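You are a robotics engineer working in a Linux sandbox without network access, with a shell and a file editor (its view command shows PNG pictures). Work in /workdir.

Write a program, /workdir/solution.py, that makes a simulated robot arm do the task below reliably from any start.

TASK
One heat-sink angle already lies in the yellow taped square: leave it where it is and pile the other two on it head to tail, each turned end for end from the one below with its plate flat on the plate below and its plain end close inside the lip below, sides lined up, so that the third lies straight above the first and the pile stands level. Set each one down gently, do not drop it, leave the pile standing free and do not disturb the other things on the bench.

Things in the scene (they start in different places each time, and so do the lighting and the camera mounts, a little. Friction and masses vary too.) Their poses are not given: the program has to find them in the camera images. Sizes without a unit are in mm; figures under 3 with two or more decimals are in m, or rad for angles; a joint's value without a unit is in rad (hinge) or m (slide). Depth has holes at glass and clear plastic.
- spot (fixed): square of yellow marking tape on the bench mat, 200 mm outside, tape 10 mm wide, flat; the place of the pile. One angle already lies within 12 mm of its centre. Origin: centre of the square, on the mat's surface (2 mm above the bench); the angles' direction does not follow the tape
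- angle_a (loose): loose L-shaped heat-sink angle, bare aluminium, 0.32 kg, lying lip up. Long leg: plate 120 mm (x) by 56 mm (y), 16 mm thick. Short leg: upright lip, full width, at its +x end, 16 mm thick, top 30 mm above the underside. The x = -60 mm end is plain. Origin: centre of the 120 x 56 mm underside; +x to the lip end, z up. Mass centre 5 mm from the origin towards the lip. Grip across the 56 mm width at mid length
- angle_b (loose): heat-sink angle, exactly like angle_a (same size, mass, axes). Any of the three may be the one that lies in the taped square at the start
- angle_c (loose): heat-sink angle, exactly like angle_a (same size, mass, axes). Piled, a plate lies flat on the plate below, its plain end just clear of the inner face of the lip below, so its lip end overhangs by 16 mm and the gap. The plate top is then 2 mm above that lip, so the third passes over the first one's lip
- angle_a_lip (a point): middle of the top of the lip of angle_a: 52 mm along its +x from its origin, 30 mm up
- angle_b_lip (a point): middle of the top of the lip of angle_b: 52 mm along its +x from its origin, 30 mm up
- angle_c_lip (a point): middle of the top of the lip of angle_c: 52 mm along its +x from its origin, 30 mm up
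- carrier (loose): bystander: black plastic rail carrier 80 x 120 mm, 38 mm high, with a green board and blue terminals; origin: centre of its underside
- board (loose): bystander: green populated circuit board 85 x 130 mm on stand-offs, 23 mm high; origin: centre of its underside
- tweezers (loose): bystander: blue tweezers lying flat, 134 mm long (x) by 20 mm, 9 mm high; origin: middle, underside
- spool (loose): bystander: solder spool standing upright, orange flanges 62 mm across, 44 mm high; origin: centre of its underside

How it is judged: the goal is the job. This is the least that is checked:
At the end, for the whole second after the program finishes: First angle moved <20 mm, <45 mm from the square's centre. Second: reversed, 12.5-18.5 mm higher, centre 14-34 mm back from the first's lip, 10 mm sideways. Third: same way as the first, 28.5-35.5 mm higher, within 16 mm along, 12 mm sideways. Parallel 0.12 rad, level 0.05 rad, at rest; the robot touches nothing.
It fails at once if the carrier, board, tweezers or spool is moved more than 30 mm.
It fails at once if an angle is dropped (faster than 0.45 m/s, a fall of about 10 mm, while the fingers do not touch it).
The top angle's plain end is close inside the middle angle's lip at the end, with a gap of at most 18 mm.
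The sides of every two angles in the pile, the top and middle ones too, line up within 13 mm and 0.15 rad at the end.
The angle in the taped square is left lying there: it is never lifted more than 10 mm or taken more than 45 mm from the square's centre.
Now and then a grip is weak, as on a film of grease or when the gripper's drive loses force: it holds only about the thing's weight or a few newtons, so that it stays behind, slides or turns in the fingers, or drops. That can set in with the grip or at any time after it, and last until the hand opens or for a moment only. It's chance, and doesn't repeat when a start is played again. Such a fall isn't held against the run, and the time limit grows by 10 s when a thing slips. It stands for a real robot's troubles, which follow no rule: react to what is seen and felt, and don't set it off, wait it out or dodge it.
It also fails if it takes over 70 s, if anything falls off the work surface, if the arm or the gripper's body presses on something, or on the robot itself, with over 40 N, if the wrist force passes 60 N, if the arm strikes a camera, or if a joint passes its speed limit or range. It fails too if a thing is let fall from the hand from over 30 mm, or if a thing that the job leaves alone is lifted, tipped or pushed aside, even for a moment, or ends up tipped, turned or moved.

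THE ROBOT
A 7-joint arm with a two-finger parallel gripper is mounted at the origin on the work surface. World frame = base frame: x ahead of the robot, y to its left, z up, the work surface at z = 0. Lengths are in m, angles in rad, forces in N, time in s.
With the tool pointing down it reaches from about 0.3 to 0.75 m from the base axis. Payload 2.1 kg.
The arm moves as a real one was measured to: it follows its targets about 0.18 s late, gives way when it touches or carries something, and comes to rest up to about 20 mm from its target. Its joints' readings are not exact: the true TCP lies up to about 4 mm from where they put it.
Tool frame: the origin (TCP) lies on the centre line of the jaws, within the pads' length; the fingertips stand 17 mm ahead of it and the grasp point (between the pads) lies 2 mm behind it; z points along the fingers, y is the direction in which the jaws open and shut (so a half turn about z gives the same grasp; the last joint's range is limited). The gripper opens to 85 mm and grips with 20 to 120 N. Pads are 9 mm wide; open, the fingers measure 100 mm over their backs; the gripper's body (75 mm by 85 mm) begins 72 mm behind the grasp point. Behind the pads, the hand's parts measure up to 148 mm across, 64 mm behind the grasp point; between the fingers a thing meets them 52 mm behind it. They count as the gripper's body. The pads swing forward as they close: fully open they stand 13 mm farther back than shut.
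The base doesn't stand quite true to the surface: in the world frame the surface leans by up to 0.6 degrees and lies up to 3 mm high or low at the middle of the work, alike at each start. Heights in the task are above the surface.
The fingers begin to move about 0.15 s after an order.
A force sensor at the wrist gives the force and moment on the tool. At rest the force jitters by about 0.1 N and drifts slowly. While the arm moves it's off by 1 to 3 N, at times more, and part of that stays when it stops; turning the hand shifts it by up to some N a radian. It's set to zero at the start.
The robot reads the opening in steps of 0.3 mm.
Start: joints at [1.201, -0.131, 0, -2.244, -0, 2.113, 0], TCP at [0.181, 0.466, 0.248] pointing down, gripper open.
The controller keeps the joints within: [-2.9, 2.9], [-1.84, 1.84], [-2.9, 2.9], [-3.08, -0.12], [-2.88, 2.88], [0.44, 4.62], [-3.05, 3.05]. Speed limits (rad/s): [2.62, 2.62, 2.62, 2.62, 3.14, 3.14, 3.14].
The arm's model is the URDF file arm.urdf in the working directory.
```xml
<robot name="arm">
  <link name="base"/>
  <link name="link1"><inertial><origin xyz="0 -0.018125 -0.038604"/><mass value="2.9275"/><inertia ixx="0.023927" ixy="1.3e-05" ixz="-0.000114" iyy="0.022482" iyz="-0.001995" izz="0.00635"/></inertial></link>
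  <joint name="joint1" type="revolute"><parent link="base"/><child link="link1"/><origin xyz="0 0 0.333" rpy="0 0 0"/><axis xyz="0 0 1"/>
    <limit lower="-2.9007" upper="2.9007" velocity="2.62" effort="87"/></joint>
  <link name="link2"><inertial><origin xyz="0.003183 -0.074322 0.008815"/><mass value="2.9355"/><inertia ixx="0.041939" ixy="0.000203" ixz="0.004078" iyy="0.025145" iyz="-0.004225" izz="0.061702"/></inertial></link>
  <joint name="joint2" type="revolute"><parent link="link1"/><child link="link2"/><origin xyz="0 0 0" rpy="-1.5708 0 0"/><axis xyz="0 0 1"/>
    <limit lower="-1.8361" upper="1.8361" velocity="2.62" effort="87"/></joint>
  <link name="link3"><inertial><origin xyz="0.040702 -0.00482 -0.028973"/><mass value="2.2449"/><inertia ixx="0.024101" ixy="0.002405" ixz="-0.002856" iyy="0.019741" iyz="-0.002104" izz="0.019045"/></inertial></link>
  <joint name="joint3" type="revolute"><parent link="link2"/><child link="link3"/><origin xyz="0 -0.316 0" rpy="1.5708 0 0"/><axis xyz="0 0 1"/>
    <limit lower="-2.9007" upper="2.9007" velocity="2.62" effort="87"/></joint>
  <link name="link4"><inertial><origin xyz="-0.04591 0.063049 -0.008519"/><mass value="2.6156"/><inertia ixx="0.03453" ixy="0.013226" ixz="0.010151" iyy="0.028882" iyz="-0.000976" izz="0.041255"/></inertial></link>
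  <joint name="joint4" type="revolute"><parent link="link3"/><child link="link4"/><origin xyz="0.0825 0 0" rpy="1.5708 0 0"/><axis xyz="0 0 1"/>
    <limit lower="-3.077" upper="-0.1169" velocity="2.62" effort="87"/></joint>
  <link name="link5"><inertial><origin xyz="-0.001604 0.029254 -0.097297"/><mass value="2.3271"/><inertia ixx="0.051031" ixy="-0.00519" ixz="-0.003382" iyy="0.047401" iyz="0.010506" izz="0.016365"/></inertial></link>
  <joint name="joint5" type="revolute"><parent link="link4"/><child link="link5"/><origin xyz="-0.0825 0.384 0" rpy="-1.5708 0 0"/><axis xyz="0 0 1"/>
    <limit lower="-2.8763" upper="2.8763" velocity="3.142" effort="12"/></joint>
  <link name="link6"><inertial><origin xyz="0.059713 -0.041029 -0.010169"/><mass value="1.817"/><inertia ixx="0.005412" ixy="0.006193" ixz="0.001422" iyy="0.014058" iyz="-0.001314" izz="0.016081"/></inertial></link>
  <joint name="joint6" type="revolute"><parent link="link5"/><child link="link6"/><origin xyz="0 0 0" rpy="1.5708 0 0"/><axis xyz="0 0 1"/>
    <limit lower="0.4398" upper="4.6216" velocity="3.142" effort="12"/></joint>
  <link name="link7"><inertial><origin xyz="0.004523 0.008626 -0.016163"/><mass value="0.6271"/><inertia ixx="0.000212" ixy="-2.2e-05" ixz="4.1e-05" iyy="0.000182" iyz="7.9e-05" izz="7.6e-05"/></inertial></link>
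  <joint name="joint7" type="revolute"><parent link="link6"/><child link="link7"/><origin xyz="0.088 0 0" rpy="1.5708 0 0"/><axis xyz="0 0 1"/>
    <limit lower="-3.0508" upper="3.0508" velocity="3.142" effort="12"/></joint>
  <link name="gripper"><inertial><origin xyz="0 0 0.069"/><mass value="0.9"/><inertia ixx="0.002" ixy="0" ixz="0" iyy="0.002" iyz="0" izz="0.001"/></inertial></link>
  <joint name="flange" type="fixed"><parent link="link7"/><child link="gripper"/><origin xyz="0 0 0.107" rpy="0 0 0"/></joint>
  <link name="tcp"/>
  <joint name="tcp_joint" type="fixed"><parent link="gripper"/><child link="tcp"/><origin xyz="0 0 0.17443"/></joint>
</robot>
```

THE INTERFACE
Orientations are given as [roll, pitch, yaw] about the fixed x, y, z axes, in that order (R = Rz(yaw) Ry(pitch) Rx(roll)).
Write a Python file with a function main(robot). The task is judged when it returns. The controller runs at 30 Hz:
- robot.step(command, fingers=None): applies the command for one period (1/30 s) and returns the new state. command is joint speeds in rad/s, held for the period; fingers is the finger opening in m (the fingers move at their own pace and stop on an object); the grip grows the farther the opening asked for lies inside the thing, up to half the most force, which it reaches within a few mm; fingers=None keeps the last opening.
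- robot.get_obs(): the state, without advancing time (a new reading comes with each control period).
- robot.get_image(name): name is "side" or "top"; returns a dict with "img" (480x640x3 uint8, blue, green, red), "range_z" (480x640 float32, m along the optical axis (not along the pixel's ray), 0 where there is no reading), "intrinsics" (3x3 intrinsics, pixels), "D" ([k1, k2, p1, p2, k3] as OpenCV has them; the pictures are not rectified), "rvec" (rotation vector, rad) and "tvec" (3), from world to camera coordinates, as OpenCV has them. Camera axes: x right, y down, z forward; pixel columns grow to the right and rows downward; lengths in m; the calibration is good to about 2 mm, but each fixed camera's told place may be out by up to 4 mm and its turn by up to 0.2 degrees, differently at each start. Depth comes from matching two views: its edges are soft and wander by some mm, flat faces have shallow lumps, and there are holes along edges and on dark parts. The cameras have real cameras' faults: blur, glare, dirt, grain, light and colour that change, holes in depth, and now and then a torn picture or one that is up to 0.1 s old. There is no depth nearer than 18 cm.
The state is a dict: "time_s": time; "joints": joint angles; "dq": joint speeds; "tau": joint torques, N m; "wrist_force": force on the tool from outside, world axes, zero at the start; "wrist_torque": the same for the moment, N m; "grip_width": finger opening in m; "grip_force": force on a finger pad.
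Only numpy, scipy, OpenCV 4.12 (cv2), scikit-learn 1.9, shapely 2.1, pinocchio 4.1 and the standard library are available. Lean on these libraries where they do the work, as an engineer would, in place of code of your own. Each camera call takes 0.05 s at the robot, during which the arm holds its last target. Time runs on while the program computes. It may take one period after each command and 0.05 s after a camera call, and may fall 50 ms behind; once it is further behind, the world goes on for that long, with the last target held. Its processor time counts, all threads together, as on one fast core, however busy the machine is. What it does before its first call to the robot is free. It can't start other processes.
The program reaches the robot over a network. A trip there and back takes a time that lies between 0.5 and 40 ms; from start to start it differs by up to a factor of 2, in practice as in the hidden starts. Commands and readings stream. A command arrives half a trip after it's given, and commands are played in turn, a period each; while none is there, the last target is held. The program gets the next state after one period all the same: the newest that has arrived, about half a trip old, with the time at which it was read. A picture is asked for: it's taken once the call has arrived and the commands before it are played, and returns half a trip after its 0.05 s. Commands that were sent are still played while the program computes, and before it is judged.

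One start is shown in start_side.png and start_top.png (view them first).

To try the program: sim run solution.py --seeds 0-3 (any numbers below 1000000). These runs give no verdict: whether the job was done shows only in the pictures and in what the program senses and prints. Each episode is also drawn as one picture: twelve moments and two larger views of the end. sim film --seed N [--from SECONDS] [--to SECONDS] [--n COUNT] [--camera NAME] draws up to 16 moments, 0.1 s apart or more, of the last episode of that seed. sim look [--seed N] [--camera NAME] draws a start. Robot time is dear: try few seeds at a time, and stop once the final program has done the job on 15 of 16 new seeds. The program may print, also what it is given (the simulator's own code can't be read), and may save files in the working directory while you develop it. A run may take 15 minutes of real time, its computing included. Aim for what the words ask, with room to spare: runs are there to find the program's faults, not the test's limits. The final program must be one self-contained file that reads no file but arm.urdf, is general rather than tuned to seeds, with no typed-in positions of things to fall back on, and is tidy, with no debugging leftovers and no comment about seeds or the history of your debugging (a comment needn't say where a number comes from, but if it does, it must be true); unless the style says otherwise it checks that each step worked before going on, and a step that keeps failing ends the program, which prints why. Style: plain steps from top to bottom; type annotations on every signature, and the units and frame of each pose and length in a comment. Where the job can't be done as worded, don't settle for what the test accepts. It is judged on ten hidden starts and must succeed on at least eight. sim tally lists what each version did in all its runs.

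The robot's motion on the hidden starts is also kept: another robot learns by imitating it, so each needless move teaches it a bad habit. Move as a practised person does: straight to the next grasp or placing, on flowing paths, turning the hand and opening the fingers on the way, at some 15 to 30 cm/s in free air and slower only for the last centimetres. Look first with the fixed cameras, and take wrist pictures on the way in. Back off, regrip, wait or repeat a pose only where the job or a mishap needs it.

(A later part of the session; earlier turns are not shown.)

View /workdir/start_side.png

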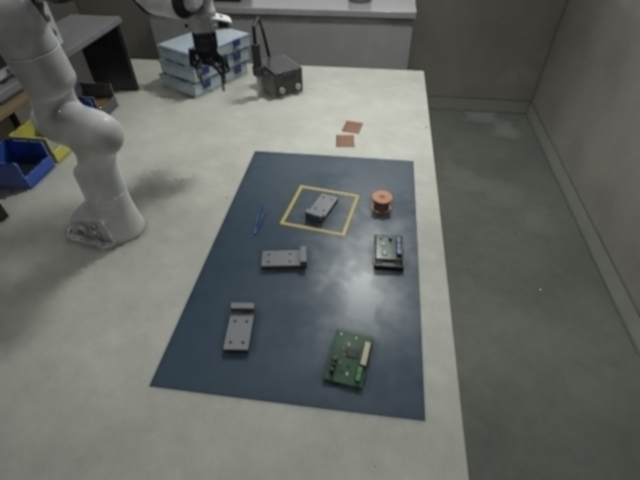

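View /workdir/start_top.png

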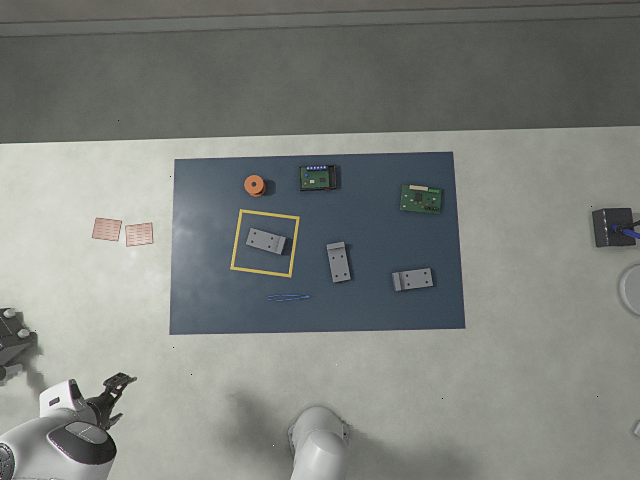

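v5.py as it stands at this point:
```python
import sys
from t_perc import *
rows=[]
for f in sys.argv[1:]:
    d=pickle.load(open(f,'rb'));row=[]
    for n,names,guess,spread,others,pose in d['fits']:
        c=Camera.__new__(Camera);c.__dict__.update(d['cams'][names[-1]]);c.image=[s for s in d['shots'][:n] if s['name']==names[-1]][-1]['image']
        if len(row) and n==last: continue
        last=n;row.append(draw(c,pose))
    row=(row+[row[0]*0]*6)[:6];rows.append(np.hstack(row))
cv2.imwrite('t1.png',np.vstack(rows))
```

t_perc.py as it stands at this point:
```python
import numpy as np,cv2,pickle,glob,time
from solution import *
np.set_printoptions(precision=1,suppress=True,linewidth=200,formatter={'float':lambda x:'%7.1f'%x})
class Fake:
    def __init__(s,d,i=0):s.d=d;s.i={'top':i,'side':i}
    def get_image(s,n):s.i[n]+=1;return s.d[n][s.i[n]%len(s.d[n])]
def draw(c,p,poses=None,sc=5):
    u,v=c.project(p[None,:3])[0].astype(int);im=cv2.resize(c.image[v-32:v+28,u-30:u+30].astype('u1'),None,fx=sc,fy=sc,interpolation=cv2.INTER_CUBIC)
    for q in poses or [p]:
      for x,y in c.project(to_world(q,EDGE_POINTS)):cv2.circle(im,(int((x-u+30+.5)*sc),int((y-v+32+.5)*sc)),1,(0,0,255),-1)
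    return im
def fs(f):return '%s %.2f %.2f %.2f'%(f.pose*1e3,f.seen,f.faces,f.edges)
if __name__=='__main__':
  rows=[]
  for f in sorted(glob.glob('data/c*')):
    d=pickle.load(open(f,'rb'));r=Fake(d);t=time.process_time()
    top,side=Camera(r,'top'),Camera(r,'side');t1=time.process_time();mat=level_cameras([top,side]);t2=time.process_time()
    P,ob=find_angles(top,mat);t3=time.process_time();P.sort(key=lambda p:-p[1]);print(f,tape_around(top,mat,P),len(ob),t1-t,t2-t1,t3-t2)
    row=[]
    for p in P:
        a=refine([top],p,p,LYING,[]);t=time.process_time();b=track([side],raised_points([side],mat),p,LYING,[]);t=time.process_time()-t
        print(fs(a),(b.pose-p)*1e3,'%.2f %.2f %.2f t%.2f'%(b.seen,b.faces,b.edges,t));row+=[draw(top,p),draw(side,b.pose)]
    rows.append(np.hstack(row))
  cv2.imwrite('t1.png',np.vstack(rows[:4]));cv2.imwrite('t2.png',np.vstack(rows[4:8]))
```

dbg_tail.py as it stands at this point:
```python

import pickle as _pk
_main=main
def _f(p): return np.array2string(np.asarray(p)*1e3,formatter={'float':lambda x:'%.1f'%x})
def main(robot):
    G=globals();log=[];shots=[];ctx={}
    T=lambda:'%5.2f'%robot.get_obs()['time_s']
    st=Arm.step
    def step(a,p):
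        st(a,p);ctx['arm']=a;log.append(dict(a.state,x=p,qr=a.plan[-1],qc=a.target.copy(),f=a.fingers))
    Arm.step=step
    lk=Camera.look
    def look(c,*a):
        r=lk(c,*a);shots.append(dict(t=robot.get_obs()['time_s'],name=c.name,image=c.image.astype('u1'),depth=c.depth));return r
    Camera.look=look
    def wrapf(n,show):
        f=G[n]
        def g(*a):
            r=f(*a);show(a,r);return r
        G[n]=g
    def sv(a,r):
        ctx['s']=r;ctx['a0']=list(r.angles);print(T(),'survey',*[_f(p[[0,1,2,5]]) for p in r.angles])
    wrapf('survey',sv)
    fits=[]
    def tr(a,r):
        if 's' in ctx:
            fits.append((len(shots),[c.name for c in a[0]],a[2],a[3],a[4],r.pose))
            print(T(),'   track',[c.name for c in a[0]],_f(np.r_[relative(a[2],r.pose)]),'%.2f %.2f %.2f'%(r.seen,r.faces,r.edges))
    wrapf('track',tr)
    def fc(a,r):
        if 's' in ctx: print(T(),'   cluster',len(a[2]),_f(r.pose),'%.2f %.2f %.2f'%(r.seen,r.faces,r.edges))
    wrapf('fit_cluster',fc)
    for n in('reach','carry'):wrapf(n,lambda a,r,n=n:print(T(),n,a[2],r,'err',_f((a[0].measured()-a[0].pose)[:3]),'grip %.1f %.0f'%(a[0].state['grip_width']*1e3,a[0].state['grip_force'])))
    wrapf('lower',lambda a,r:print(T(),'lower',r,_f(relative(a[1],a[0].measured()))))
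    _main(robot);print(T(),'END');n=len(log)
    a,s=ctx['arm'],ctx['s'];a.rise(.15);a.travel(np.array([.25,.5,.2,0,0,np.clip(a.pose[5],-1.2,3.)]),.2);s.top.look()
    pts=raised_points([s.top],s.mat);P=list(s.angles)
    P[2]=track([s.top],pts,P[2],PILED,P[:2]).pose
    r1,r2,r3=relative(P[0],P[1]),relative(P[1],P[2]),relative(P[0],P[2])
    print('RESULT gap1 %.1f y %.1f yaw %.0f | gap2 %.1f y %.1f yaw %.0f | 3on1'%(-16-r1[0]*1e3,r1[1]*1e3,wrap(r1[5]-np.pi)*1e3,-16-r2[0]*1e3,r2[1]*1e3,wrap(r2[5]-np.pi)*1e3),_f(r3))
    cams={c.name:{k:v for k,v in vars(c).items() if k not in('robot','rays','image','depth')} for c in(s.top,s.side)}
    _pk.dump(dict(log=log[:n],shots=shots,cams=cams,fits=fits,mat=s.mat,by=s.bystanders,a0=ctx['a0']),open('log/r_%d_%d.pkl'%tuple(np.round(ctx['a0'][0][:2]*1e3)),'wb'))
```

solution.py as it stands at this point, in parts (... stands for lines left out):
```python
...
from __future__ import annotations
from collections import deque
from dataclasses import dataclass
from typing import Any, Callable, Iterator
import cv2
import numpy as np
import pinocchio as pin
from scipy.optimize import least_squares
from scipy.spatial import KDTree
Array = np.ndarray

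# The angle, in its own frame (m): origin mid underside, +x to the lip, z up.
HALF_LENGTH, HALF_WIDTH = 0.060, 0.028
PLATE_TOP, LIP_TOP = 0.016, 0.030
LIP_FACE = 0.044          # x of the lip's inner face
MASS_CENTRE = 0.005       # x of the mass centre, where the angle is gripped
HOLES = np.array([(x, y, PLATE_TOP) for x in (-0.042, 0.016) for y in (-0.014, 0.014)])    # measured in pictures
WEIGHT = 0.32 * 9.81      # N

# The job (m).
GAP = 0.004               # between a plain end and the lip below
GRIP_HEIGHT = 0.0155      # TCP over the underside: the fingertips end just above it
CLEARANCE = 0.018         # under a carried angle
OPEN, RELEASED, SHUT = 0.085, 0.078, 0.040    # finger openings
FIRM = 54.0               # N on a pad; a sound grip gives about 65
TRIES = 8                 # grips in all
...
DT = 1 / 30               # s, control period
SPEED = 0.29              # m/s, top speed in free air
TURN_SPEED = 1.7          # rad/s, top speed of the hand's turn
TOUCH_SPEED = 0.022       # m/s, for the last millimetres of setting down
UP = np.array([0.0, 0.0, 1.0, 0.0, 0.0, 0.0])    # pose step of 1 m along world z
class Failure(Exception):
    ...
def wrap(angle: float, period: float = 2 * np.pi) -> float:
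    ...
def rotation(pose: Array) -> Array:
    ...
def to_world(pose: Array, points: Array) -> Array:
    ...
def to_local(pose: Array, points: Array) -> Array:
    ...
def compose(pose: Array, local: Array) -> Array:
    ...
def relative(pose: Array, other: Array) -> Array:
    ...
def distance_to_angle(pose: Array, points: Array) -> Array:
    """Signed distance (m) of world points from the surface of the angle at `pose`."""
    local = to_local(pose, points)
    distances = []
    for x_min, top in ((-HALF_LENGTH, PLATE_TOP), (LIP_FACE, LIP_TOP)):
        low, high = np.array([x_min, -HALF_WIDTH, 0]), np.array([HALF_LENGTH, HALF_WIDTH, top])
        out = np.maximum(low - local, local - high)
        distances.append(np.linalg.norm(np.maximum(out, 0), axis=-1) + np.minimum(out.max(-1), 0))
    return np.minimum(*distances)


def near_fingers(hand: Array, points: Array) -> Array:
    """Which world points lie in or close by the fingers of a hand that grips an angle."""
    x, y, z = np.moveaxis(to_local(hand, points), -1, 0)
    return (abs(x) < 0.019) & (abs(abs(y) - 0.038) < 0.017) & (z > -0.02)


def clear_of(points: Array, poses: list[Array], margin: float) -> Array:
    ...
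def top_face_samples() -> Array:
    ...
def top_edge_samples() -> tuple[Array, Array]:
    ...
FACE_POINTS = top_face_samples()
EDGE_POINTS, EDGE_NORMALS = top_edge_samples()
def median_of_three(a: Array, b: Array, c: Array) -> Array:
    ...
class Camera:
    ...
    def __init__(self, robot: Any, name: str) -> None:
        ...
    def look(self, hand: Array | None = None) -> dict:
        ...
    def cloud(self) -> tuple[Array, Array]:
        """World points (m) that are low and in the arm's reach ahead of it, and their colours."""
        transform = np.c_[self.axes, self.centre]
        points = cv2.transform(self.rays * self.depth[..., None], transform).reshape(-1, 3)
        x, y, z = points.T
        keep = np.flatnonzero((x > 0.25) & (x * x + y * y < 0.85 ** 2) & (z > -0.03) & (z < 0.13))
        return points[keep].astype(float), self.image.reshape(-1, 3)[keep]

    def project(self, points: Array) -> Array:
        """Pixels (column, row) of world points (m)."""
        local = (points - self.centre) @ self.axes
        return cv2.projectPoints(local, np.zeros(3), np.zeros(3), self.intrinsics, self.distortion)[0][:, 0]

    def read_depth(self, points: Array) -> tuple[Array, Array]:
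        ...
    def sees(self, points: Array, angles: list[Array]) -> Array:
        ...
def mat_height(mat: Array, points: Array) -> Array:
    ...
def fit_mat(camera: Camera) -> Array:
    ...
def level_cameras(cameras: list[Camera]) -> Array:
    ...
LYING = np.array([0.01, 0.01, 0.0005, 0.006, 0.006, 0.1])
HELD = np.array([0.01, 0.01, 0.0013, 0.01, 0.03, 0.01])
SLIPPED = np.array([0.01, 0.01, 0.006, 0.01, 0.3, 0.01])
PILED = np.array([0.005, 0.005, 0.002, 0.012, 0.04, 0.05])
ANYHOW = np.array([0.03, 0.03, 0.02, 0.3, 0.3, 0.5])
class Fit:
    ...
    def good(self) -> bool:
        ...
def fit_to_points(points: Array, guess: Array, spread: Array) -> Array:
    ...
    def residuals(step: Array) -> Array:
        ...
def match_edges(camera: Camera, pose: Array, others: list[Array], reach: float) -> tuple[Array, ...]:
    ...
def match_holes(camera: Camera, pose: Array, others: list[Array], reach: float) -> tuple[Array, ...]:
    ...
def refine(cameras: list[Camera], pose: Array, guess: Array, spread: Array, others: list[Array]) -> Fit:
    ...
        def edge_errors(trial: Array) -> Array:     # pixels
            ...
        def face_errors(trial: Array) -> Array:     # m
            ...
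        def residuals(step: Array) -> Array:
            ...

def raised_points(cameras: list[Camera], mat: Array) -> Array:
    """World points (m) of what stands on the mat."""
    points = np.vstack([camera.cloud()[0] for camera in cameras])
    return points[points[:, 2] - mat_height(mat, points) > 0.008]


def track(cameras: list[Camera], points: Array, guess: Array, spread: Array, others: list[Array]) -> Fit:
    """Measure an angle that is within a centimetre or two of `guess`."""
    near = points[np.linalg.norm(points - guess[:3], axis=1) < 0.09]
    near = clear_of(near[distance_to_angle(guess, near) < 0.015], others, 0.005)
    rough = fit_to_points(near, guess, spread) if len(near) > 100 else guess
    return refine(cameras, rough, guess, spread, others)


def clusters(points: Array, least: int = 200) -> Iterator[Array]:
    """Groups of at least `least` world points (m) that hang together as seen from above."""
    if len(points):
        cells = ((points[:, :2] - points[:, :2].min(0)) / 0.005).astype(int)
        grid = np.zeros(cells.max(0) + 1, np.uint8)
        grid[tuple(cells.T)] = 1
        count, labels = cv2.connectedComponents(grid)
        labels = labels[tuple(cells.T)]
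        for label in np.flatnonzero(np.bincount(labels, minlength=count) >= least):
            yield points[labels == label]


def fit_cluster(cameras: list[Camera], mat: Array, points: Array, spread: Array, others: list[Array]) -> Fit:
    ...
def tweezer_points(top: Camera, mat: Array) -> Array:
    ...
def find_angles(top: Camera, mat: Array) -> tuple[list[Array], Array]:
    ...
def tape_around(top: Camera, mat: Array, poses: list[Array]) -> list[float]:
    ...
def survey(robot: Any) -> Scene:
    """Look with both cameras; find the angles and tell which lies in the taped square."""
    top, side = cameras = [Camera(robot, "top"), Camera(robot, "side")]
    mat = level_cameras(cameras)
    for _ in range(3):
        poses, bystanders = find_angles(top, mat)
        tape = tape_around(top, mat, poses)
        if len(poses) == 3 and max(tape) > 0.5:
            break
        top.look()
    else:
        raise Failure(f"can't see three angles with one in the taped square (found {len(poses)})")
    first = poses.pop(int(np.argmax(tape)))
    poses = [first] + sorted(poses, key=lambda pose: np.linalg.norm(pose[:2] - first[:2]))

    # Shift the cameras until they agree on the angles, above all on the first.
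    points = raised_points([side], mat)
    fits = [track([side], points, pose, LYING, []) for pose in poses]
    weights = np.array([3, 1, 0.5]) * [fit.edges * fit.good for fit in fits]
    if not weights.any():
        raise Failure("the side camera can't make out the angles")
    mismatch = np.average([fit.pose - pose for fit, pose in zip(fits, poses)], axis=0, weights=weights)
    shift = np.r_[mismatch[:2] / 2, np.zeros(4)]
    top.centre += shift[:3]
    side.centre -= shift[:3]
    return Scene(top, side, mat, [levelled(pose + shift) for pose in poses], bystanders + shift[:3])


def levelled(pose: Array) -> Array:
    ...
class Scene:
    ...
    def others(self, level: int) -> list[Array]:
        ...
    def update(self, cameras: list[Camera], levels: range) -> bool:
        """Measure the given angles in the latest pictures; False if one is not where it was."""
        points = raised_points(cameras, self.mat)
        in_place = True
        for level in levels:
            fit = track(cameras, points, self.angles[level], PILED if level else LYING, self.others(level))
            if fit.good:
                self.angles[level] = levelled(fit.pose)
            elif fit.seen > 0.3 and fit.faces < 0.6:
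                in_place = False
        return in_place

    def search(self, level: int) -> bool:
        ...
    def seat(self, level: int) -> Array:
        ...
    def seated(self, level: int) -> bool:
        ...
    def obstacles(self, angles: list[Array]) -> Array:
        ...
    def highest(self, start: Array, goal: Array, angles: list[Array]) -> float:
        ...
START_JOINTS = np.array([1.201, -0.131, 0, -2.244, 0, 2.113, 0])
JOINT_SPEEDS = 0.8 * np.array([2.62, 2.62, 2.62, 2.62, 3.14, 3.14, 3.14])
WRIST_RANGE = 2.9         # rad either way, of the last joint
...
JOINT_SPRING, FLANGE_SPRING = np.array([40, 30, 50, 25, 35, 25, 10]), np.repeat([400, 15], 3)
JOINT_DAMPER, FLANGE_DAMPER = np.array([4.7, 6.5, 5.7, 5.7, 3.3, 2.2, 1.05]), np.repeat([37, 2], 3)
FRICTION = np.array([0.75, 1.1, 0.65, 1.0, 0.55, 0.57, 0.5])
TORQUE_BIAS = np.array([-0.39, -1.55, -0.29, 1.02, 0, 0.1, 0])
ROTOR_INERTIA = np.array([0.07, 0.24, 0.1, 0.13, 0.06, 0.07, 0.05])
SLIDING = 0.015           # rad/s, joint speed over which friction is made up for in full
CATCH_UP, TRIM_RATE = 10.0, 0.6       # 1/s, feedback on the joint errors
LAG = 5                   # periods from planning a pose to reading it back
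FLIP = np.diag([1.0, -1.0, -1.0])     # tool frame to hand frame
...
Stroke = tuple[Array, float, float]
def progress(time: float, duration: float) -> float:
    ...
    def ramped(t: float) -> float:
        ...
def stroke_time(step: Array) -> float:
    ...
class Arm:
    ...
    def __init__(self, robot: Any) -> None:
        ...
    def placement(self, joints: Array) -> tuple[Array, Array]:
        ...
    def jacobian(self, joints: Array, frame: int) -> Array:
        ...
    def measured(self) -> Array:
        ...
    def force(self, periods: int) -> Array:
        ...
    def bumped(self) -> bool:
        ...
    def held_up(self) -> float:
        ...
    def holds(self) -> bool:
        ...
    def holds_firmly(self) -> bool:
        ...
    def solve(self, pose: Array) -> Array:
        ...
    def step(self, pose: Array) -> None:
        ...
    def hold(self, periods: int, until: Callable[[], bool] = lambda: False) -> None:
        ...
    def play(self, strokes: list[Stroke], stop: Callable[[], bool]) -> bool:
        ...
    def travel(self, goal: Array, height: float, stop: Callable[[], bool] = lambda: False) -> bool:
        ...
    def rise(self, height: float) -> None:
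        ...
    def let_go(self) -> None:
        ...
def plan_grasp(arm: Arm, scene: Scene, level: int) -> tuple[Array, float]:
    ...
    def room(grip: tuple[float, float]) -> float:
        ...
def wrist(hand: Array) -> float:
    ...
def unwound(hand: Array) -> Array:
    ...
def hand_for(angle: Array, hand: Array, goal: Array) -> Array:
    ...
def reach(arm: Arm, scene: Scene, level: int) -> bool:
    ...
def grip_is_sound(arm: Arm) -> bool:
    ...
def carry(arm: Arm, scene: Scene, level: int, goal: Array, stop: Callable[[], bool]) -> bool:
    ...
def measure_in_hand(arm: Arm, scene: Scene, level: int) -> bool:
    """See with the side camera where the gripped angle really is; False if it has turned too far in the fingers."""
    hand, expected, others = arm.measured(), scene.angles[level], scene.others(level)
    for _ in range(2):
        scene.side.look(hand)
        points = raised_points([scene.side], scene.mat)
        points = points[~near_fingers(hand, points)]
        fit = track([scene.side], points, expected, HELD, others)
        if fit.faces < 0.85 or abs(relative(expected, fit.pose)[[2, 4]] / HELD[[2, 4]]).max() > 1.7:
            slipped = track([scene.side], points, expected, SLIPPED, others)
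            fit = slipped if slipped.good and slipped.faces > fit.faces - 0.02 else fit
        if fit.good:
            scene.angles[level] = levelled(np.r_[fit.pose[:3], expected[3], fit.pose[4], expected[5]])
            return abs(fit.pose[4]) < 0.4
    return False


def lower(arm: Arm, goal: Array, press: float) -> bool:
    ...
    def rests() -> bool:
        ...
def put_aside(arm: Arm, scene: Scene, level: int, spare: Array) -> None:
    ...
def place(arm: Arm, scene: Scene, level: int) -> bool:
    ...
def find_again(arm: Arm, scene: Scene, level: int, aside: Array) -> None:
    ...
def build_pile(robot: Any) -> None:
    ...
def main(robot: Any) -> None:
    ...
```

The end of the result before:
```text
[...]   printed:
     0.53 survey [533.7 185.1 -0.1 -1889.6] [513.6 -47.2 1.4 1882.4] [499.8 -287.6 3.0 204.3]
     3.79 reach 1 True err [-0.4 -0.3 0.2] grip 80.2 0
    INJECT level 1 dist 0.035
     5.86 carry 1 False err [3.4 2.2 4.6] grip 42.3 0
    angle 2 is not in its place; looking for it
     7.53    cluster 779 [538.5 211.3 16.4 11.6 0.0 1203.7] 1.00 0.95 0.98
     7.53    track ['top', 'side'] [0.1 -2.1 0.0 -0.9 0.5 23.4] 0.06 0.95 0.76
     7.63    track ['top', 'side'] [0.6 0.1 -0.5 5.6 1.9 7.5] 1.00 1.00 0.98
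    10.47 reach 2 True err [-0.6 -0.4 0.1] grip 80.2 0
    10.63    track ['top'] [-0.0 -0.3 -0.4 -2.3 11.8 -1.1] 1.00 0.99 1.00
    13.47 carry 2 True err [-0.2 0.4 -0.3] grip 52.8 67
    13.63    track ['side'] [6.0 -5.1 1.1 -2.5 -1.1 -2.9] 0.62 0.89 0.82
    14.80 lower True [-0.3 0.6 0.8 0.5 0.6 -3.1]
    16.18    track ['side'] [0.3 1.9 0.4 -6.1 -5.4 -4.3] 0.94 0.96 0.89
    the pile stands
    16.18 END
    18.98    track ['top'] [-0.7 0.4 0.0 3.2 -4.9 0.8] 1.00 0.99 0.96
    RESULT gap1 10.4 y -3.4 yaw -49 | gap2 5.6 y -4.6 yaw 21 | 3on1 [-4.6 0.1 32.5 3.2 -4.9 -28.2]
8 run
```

```bash
cd /workdir; ls log; python v5.py log/r_577_174.pkl log/r_548_226.pkl log/r_557_187.pkl log/r_562_192.pkl
```

View /workdir/t1.png

```text
e1_10969.pkl
e1_32090.pkl
e1_44136.pkl
r_527_192.pkl
r_534_185.pkl
r_541_247.pkl
r_548_226.pkl
r_557_187.pkl
r_562_192.pkl
r_577_174.pkl
r_583_223.pkl
```

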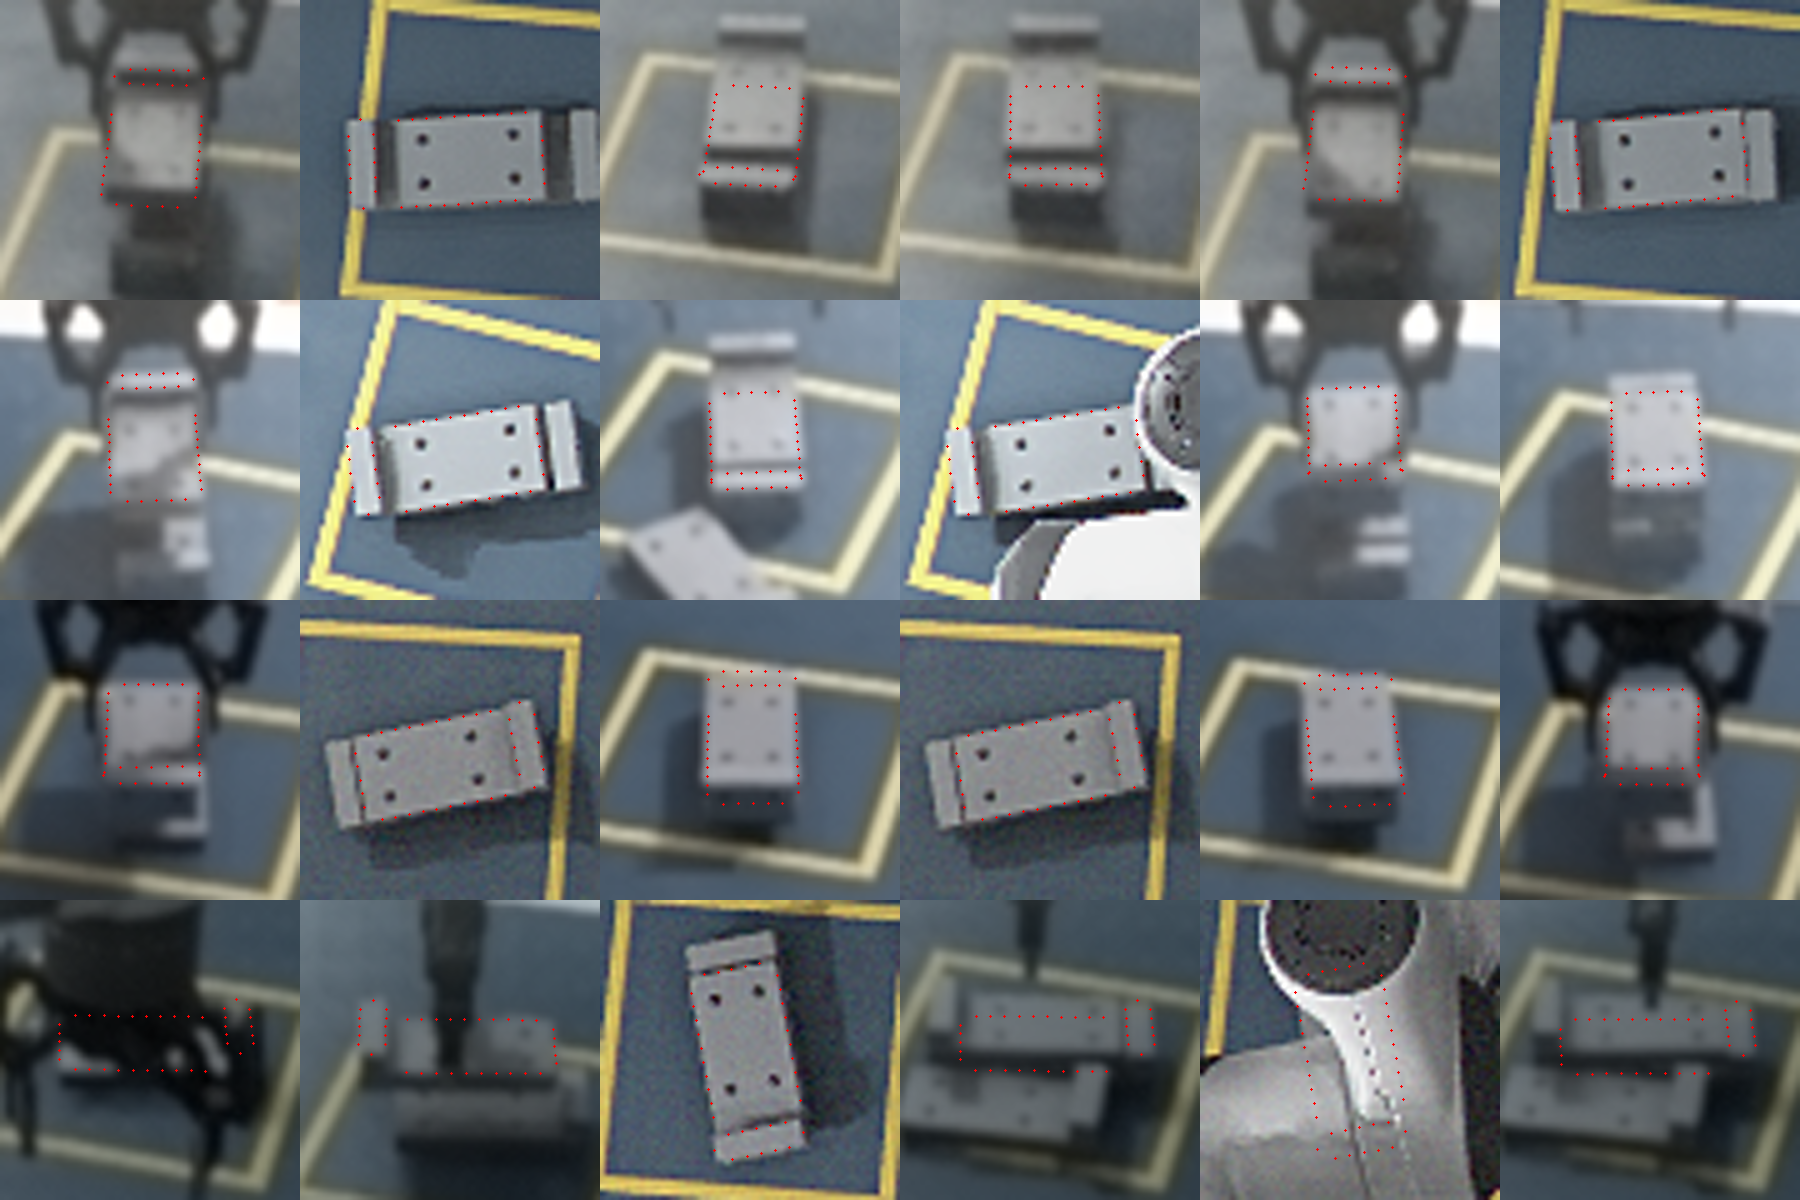

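```bash
cd /workdir; mkdir -p keep; cp log/r_* keep/; cat > bench.py <<'E'
import sys,solution as S
from t_perc import *
class R:
    def get_obs(s):return dict(joints=START_JOINTS)
arm=Arm(R());rays={}
def cam(d,name,shot):
    c=Camera.__new__(Camera);c.__dict__.update(d['cams'][name]);c.image=shot['image'].astype('f4');c.depth=shot['depth'];c.hand=None
    if name not in rays:
        px=np.dstack(np.meshgrid(np.arange(640),np.arange(480))).astype('f4');rays[name]=np.dstack([cv2.undistortPoints(px.reshape(-1,1,2),c.intrinsics,c.distortion).reshape(480,640,2),np.ones((480,640),'f4')])
    c.rays=rays[name];return c
def cases():
  for f in sorted(glob.glob('keep/r_*')):
    d=pickle.load(open(f,'rb'));last=0
    for n,names,guess,spread,others,pose in d['fits']:
        if n==last or not np.allclose(spread[:4],[.01,.01,.0013,.01]):continue
        last=n;sh=d['shots'][n-1];c=cam(d,'side',sh);arm.state=[o for o in d['log'] if o['time_s']<sh['t']][-1];c.hand=arm.measured()
        pts=raised_points([c],d['mat']);yield f,d,c,pts[~near_fingers(c.hand,pts)],guess,others,pose
if __name__=='__main__':
  for f,d,c,pts,guess,others,pose in cases():
    t=time.process_time();a=track([c],pts,guess,HELD,others);t=time.process_time()-t
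    out=[]
    for dx,dy in[(-11,0),(11,0),(0,9),(0,-9),(8,6),(-8,-6),(-8,6),(8,-6)]:
        g=compose(np.r_[a.pose[:2],guess[2:]],np.array([dx,dy,0,0,0,0])/1e3);b=track([c],pts,g,HELD,others);out.append(np.linalg.norm((b.pose-a.pose)[:2])*1e3)
    print(f[7:14],'%5.2f'%wrap(guess[5]),relative(guess,a.pose)[:3]*1e3,'%.2f %.2f t%.2f'%(a.faces,a.edges,t),np.array(out))
E
export OMP_NUM_THREADS=1 OPENBLAS_NUM_THREADS=1; python bench.py
cat > b2.py <<'E'
from bench import *
f,d,c,pts,guess,others,pose=[x for x in cases() if '577' in x[0]][0]
near=pts[np.linalg.norm(pts-guess[:3],axis=1)<.09];near=clear_of(near[distance_to_angle(guess,near)<.015],others,.005);print(len(near),relative(guess,fit_to_points(near,guess,HELD))*1e3)
L=to_local(guess,pts);L=L[abs(L[:,1])<.022];im=np.full((500,900,3),255,'u1')
for x,y,z in L*5000:cv2.circle(im,(int(450+x),int(250-z)),2,(0,0,0),-1)
cv2.polylines(im,[np.array([(450+5*x,250-5*z) for x,z in[(-60,0),(60,0),(60,30),(44,30),(44,16),(-60,16)]])],True,(0,0,255));cv2.imwrite('t1.png',im)
E
python b2.py
```

View /workdir/t1.png

```text
527_192 -2.93 [    3.1    -0.5    -1.3] 0.91 0.94 t0.03 [    0.0     0.1     0.1     0.2     0.2     0.2     0.1     0.2]
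527_192  0.21 [    0.4    -2.2    -1.6] 0.96 1.00 t0.05 [    0.1     0.1     0.2     0.2     0.2     0.1     0.1     0.1]
534_185 -1.92 [    6.0    -5.1     1.1] 0.89 0.82 t0.05 [    0.4    18.6     0.3     0.2     0.2     0.4     0.3     0.3]
541_247 -1.76 [    2.8    -0.3    -0.0] 0.83 0.81 t0.05 [    0.1     4.5     0.6     0.1     1.5     0.3     0.0     4.3]
541_247  1.38 [    2.7     1.2     0.1] 0.97 0.89 t0.04 [    0.2     0.3     0.2     0.1     0.2     0.1     0.2     0.1]
548_226  1.74 [    3.8     2.6     0.2] 0.96 0.97 t0.04 [    0.4     0.2     0.1     0.1     0.2     0.6     0.3     0.2]
548_226 -1.40 [    1.3    -2.7     0.4] 0.83 0.88 t0.04 [    0.4    11.6     0.2     0.2    11.1     0.2     0.4     0.1]
557_187 -1.41 [    9.3    -4.1     0.1] 0.85 0.89 t0.04 [    0.4     9.8     0.5     0.5     0.4     0.4     0.3     0.3]
557_187 -1.40 [  -11.7    -4.2    -0.4] 0.87 0.90 t0.04 [    1.1     0.3     1.0     1.0     0.4     1.1     1.2     4.8]
557_187  1.74 [   -3.0     4.8     0.0] 0.96 0.90 t0.04 [   11.9     0.1     0.2     0.1     0.2     0.2     0.3     0.2]
562_192 -2.93 [    1.5    -0.9    -1.4] 0.89 0.87 t0.04 [    0.1     0.2     0.4     0.2     0.2     0.1     0.3     0.2]
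562_192 -2.93 [   -0.3    -2.2     0.3] 0.95 0.90 t0.04 [    0.3     0.2     0.0     0.4     0.0     0.3     0.1     0.3]
577_174  1.65 [   -7.1     5.7    -0.8] 0.89 0.72 t0.04 [    1.0    17.4     0.4     0.6     0.1     0.8     0.8     0.1]
577_174  1.65 [    2.2     4.9    -0.6] 0.96 0.94 t0.04 [    3.7     0.2     0.1     0.0     0.0     0.2     0.2     0.2]
577_174 -1.48 [   -4.9    -4.7     0.7] 0.75 0.64 t0.04 [    4.9     0.1     4.6     4.6     0.5     4.8     4.8     0.4]
583_223 -3.01 [   -1.3    -0.4     0.9] 0.99 1.00 t0.04 [    0.3     0.3     0.2     0.5     0.2     0.4     0.2     0.5]
583_223  0.14 [   -5.0     1.0     0.5] 0.99 0.94 t0.04 [    0.1     0.0     0.1     0.1     0.1     0.2     0.1     0.2]
488 [   -2.6     2.6    -0.6     1.5   -35.7    -2.9]
```

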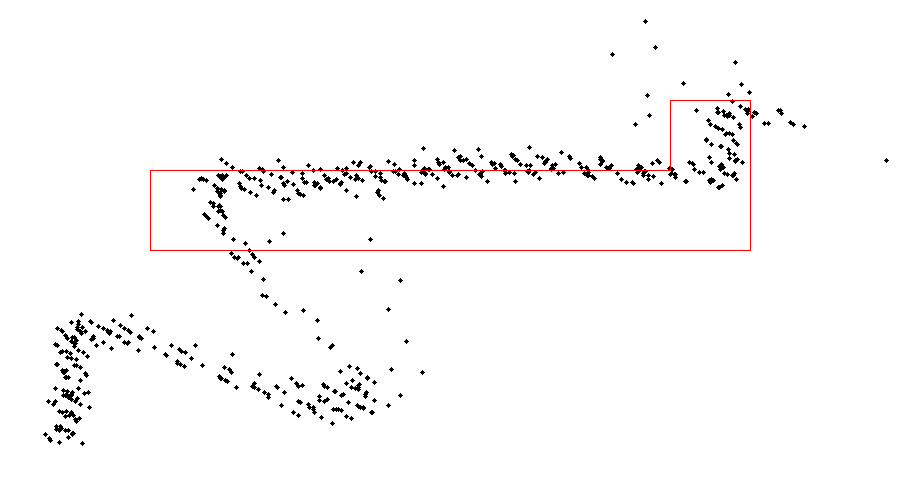

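```bash
cd /workdir; python - <<'E'
s=open('solution.py').read()
def rep(a,b):
    global s
    assert s.count(a)==1,(s.count(a),a)
    s=s.replace(a,b)
def between(a,b,new):
    global s
    i,j=s.index(a),s.index(b);s=s[:i]+new+s[j:]
rep('''WEIGHT = 0.32''','''BOXES = np.array([[(x, -HALF_WIDTH, 0), (HALF_LENGTH, HALF_WIDTH, top)]      # corners of plate and lip
                  for x, top in ((-HALF_LENGTH, PLATE_TOP), (LIP_FACE, LIP_TOP))])
WEIGHT = 0.32''')
rep('''    for x_min, top in ((-HALF_LENGTH, PLATE_TOP), (LIP_FACE, LIP_TOP)):
        low, high = np.array([x_min, -HALF_WIDTH, 0]), np.array([HALF_LENGTH, HALF_WIDTH, top])
''','''    for low, high in BOXES:
''')
rep('''def near_fingers(''','''def range_to_angle(origins: Array, directions: Array) -> Array:
    """How far (m) rays run before they hit an angle, inf if they miss; a row per origin (angle frame)."""
    ranges = []
    for box in BOXES:
        low, high = (box[:, None, :] - origins).transpose(0, 2, 1)[..., None] / directions.T[:, None]
        enter, leave = np.minimum(low, high).max(0), np.maximum(low, high).min(0)
        ranges.append(np.where(enter < leave, enter, np.inf))
    return np.minimum(*ranges)


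def near_fingers(''')
rep('''    def project(self''','''    def around(self, place: Array) -> Array:
        """World points (m) in the part of the picture around a world point, without the fingers."""
        column, row = self.project(place[None])[0].astype(int)
        half = int(0.085 * self.intrinsics[0, 0] / np.linalg.norm(place - self.centre))
        window = np.s_[max(row - half, 0):max(row + half, 0), max(column - half, 0):max(column + half, 0)]
        depth = self.depth[window]
        points = (self.rays[window] * depth[..., None])[depth > 0] @ self.axes.T + self.centre
        return points if self.hand is None else points[~near_fingers(self.hand, points)]

    def project(self''')
between('def track(','def clusters(','''def track(cameras: list[Camera], mat: Array, guess: Array, spread: Array, others: list[Array]) -> Fit:
    """Measure an angle that is within about two centimetres of `guess`."""
    # Try shifts (m, angle frame) and keep the one that would give the depth that is seen.
    steps = np.linspace(-0.018, 0.018, 13)
    shifts = np.array([(x, y, 0) for x in steps for y in steps[2:-2]])
    cost = (shifts ** 2).sum(1) * 50
    clouds = [camera.around(to_world(guess, np.array([0, 0, PLATE_TOP]))) for camera in cameras]
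    for camera, points in zip(cameras, clouds):
        points = points[::3]
        unexplained = abs(np.array([points[:, 2] - mat_height(mat, points)]
                                   + [distance_to_angle(other, points) for other in others])).min(0)
        eye = to_local(guess, camera.centre)
        rays = to_local(guess, points) - eye
        ranges = np.linalg.norm(rays, axis=1)
        beyond = ranges - range_to_angle(eye - shifts, rays / ranges[:, None])
        cost += np.minimum(np.where(beyond < 0, np.minimum(-beyond, unexplained), beyond), 0.01).sum(1)
    rough = np.r_[to_world(guess, shifts[np.argmin(cost)]), guess[3:]]
    return refine(cameras, rough, guess, spread, others)


''')
rep('''    points = raised_points([side], mat)
    fits = [track([side], points,''','''    fits = [track([side], mat,''')
rep('''        points = raised_points(cameras, self.mat)
        in_place''','''        in_place''')
rep("track(cameras, points, self","track(cameras, self.mat, self")
rep('''        points = raised_points([scene.side], scene.mat)
        points = points[~near_fingers(hand, points)]
''','')
s=s.replace("track([scene.side], points,","track([scene.side], scene.mat,")
open('solution.py','w').write(s)
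E
sed -i "s/pts=raised_points(\[c\],d\['mat'\]);yield f,d,c,pts\[~near_fingers(c.hand,pts)\],/yield f,d,c,d['mat'],/" bench.py
sed -i "s/pts=raised_points(\[s.top\],s.mat)/pts=s.mat/" dbg_tail.py; sed -i "s/raised_points(\[side\],mat)/mat/" t_perc.py
cat >> bench.py <<'E'
    lo=min(others,key=lambda p:np.linalg.norm(p[:3]-guess[:3]));b=track([c],pts,lo,PILED,[a.pose]+[o for o in others if o is not lo])
    print(' '*110,'lower',relative(lo,b.pose)[[0,1,5]]*1e3,'%.2f %.2f %.2f'%(b.seen,b.faces,b.edges))
E
export OMP_NUM_THREADS=1 OPENBLAS_NUM_THREADS=1; python bench.py | paste - - | tr -s ' '
```

```text
527_192 -2.93 [ 3.0 -0.7 -1.3] 0.91 0.94 t0.05 [ 0.1 0.1 0.2 0.3 0.1 0.2 0.2 0.2]	 lower [ -0.4 -1.0 30.0] 0.55 0.86 0.92
527_192 0.21 [ 0.4 -2.1 -1.6] 0.96 1.00 t0.05 [ 0.1 0.1 0.4 0.2 0.3 0.1 0.1 0.1]	 lower [ -2.1 2.0 34.7] 0.55 0.88 0.62
534_185 -1.92 [ 6.3 -4.8 1.1] 0.89 0.73 t0.05 [ 0.6 0.5 0.5 0.8 0.4 0.6 0.6 0.4]	 lower [ -1.0 -0.1 8.6] 0.21 0.78 0.67
541_247 -1.76 [ 3.1 -0.5 0.0] 0.83 0.86 t0.05 [ 0.4 0.2 0.1 0.2 0.0 0.6 0.3 0.2]	 lower [ 1.5 0.5 19.9] 0.16 0.83 0.69
541_247 1.38 [ 2.7 1.1 0.1] 0.98 0.89 t0.07 [ 0.2 0.2 0.5 0.2 0.3 0.2 0.1 0.3]	 lower [ -0.1 1.7 -22.7] 0.51 0.81 0.79
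548_226 1.74 [ 3.7 2.7 0.3] 0.96 0.97 t0.05 [ 0.1 0.3 0.1 0.1 0.2 0.0 0.0 0.2]	 lower [ 1.2 0.7 -12.6] 0.43 0.78 0.78
548_226 -1.40 [ 1.2 -2.7 0.4] 0.84 0.88 t0.06 [ 0.3 0.2 0.2 0.1 0.1 0.2 0.3 0.3]	 lower [ -1.1 1.4 32.0] 0.10 0.75 0.55
557_187 -1.41 [ 9.4 -4.4 0.1] 0.86 0.89 t0.06 [ 0.2 0.5 0.1 0.3 0.4 0.1 0.1 0.3]	 lower [ -2.5 -1.4 -2.5] 0.06 0.83 0.91
557_187 -1.40 [ -12.5 -4.5 -0.5] 0.86 0.95 t0.07 [ 0.4 0.2 0.4 0.1 0.2 0.3 0.4 0.2]	 lower [ 4.7 -4.4 22.9] 0.17 0.88 1.00
557_187 1.74 [ -3.0 4.9 -0.0] 0.97 0.90 t0.06 [ 0.4 0.2 0.1 0.1 0.1 0.3 0.2 0.2]	 lower [ 1.0 2.6 10.7] 0.33 0.74 0.72
562_192 -2.93 [ 1.6 -0.9 -1.4] 0.89 0.87 t0.07 [ 0.0 0.1 0.1 0.2 0.1 0.2 0.1 0.2]	 lower [ 0.2 -0.6 -6.7] 0.50 0.90 0.80
562_192 -2.93 [ -0.1 -2.3 0.2] 0.93 0.90 t0.07 [ 0.2 0.1 0.1 0.3 0.1 0.4 0.2 0.3]	 lower [ 3.9 2.6 25.4] 0.45 0.86 0.85
577_174 1.65 [ 10.3 5.3 -0.2] 0.97 0.96 t0.05 [ 0.1 0.4 0.2 0.1 0.3 0.0 0.1 0.2]	 lower [ 0.7 -0.3 18.8] 0.48 0.78 0.57
577_174 1.65 [ 2.1 4.9 -0.6] 0.96 0.94 t0.05 [ 0.1 0.3 0.0 0.1 0.3 0.1 0.2 0.3]	 lower [ 0.2 -1.2 58.8] 0.39 0.67 0.56
577_174 -1.48 [ -8.6 -5.0 1.2] 0.86 0.87 t0.05 [ 0.4 0.1 0.3 0.3 0.1 0.4 0.3 0.0]	 lower [ 0.6 2.1 -63.7] 0.33 0.89 0.50
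583_223 -3.01 [ -1.3 -0.7 0.7] 0.97 1.00 t0.05 [ 0.1 0.0 0.2 0.2 0.1 0.1 0.1 0.2]	 lower [ -1.7 -1.1 2.1] 0.48 0.92 0.88
583_223 0.14 [ -5.2 0.9 0.6] 0.99 0.94 t0.05 [ 0.1 0.1 0.3 0.2 0.1 0.1 0.2 0.1]	 lower [ -0.7 -1.1 18.4] 0.47 0.91 0.84
```

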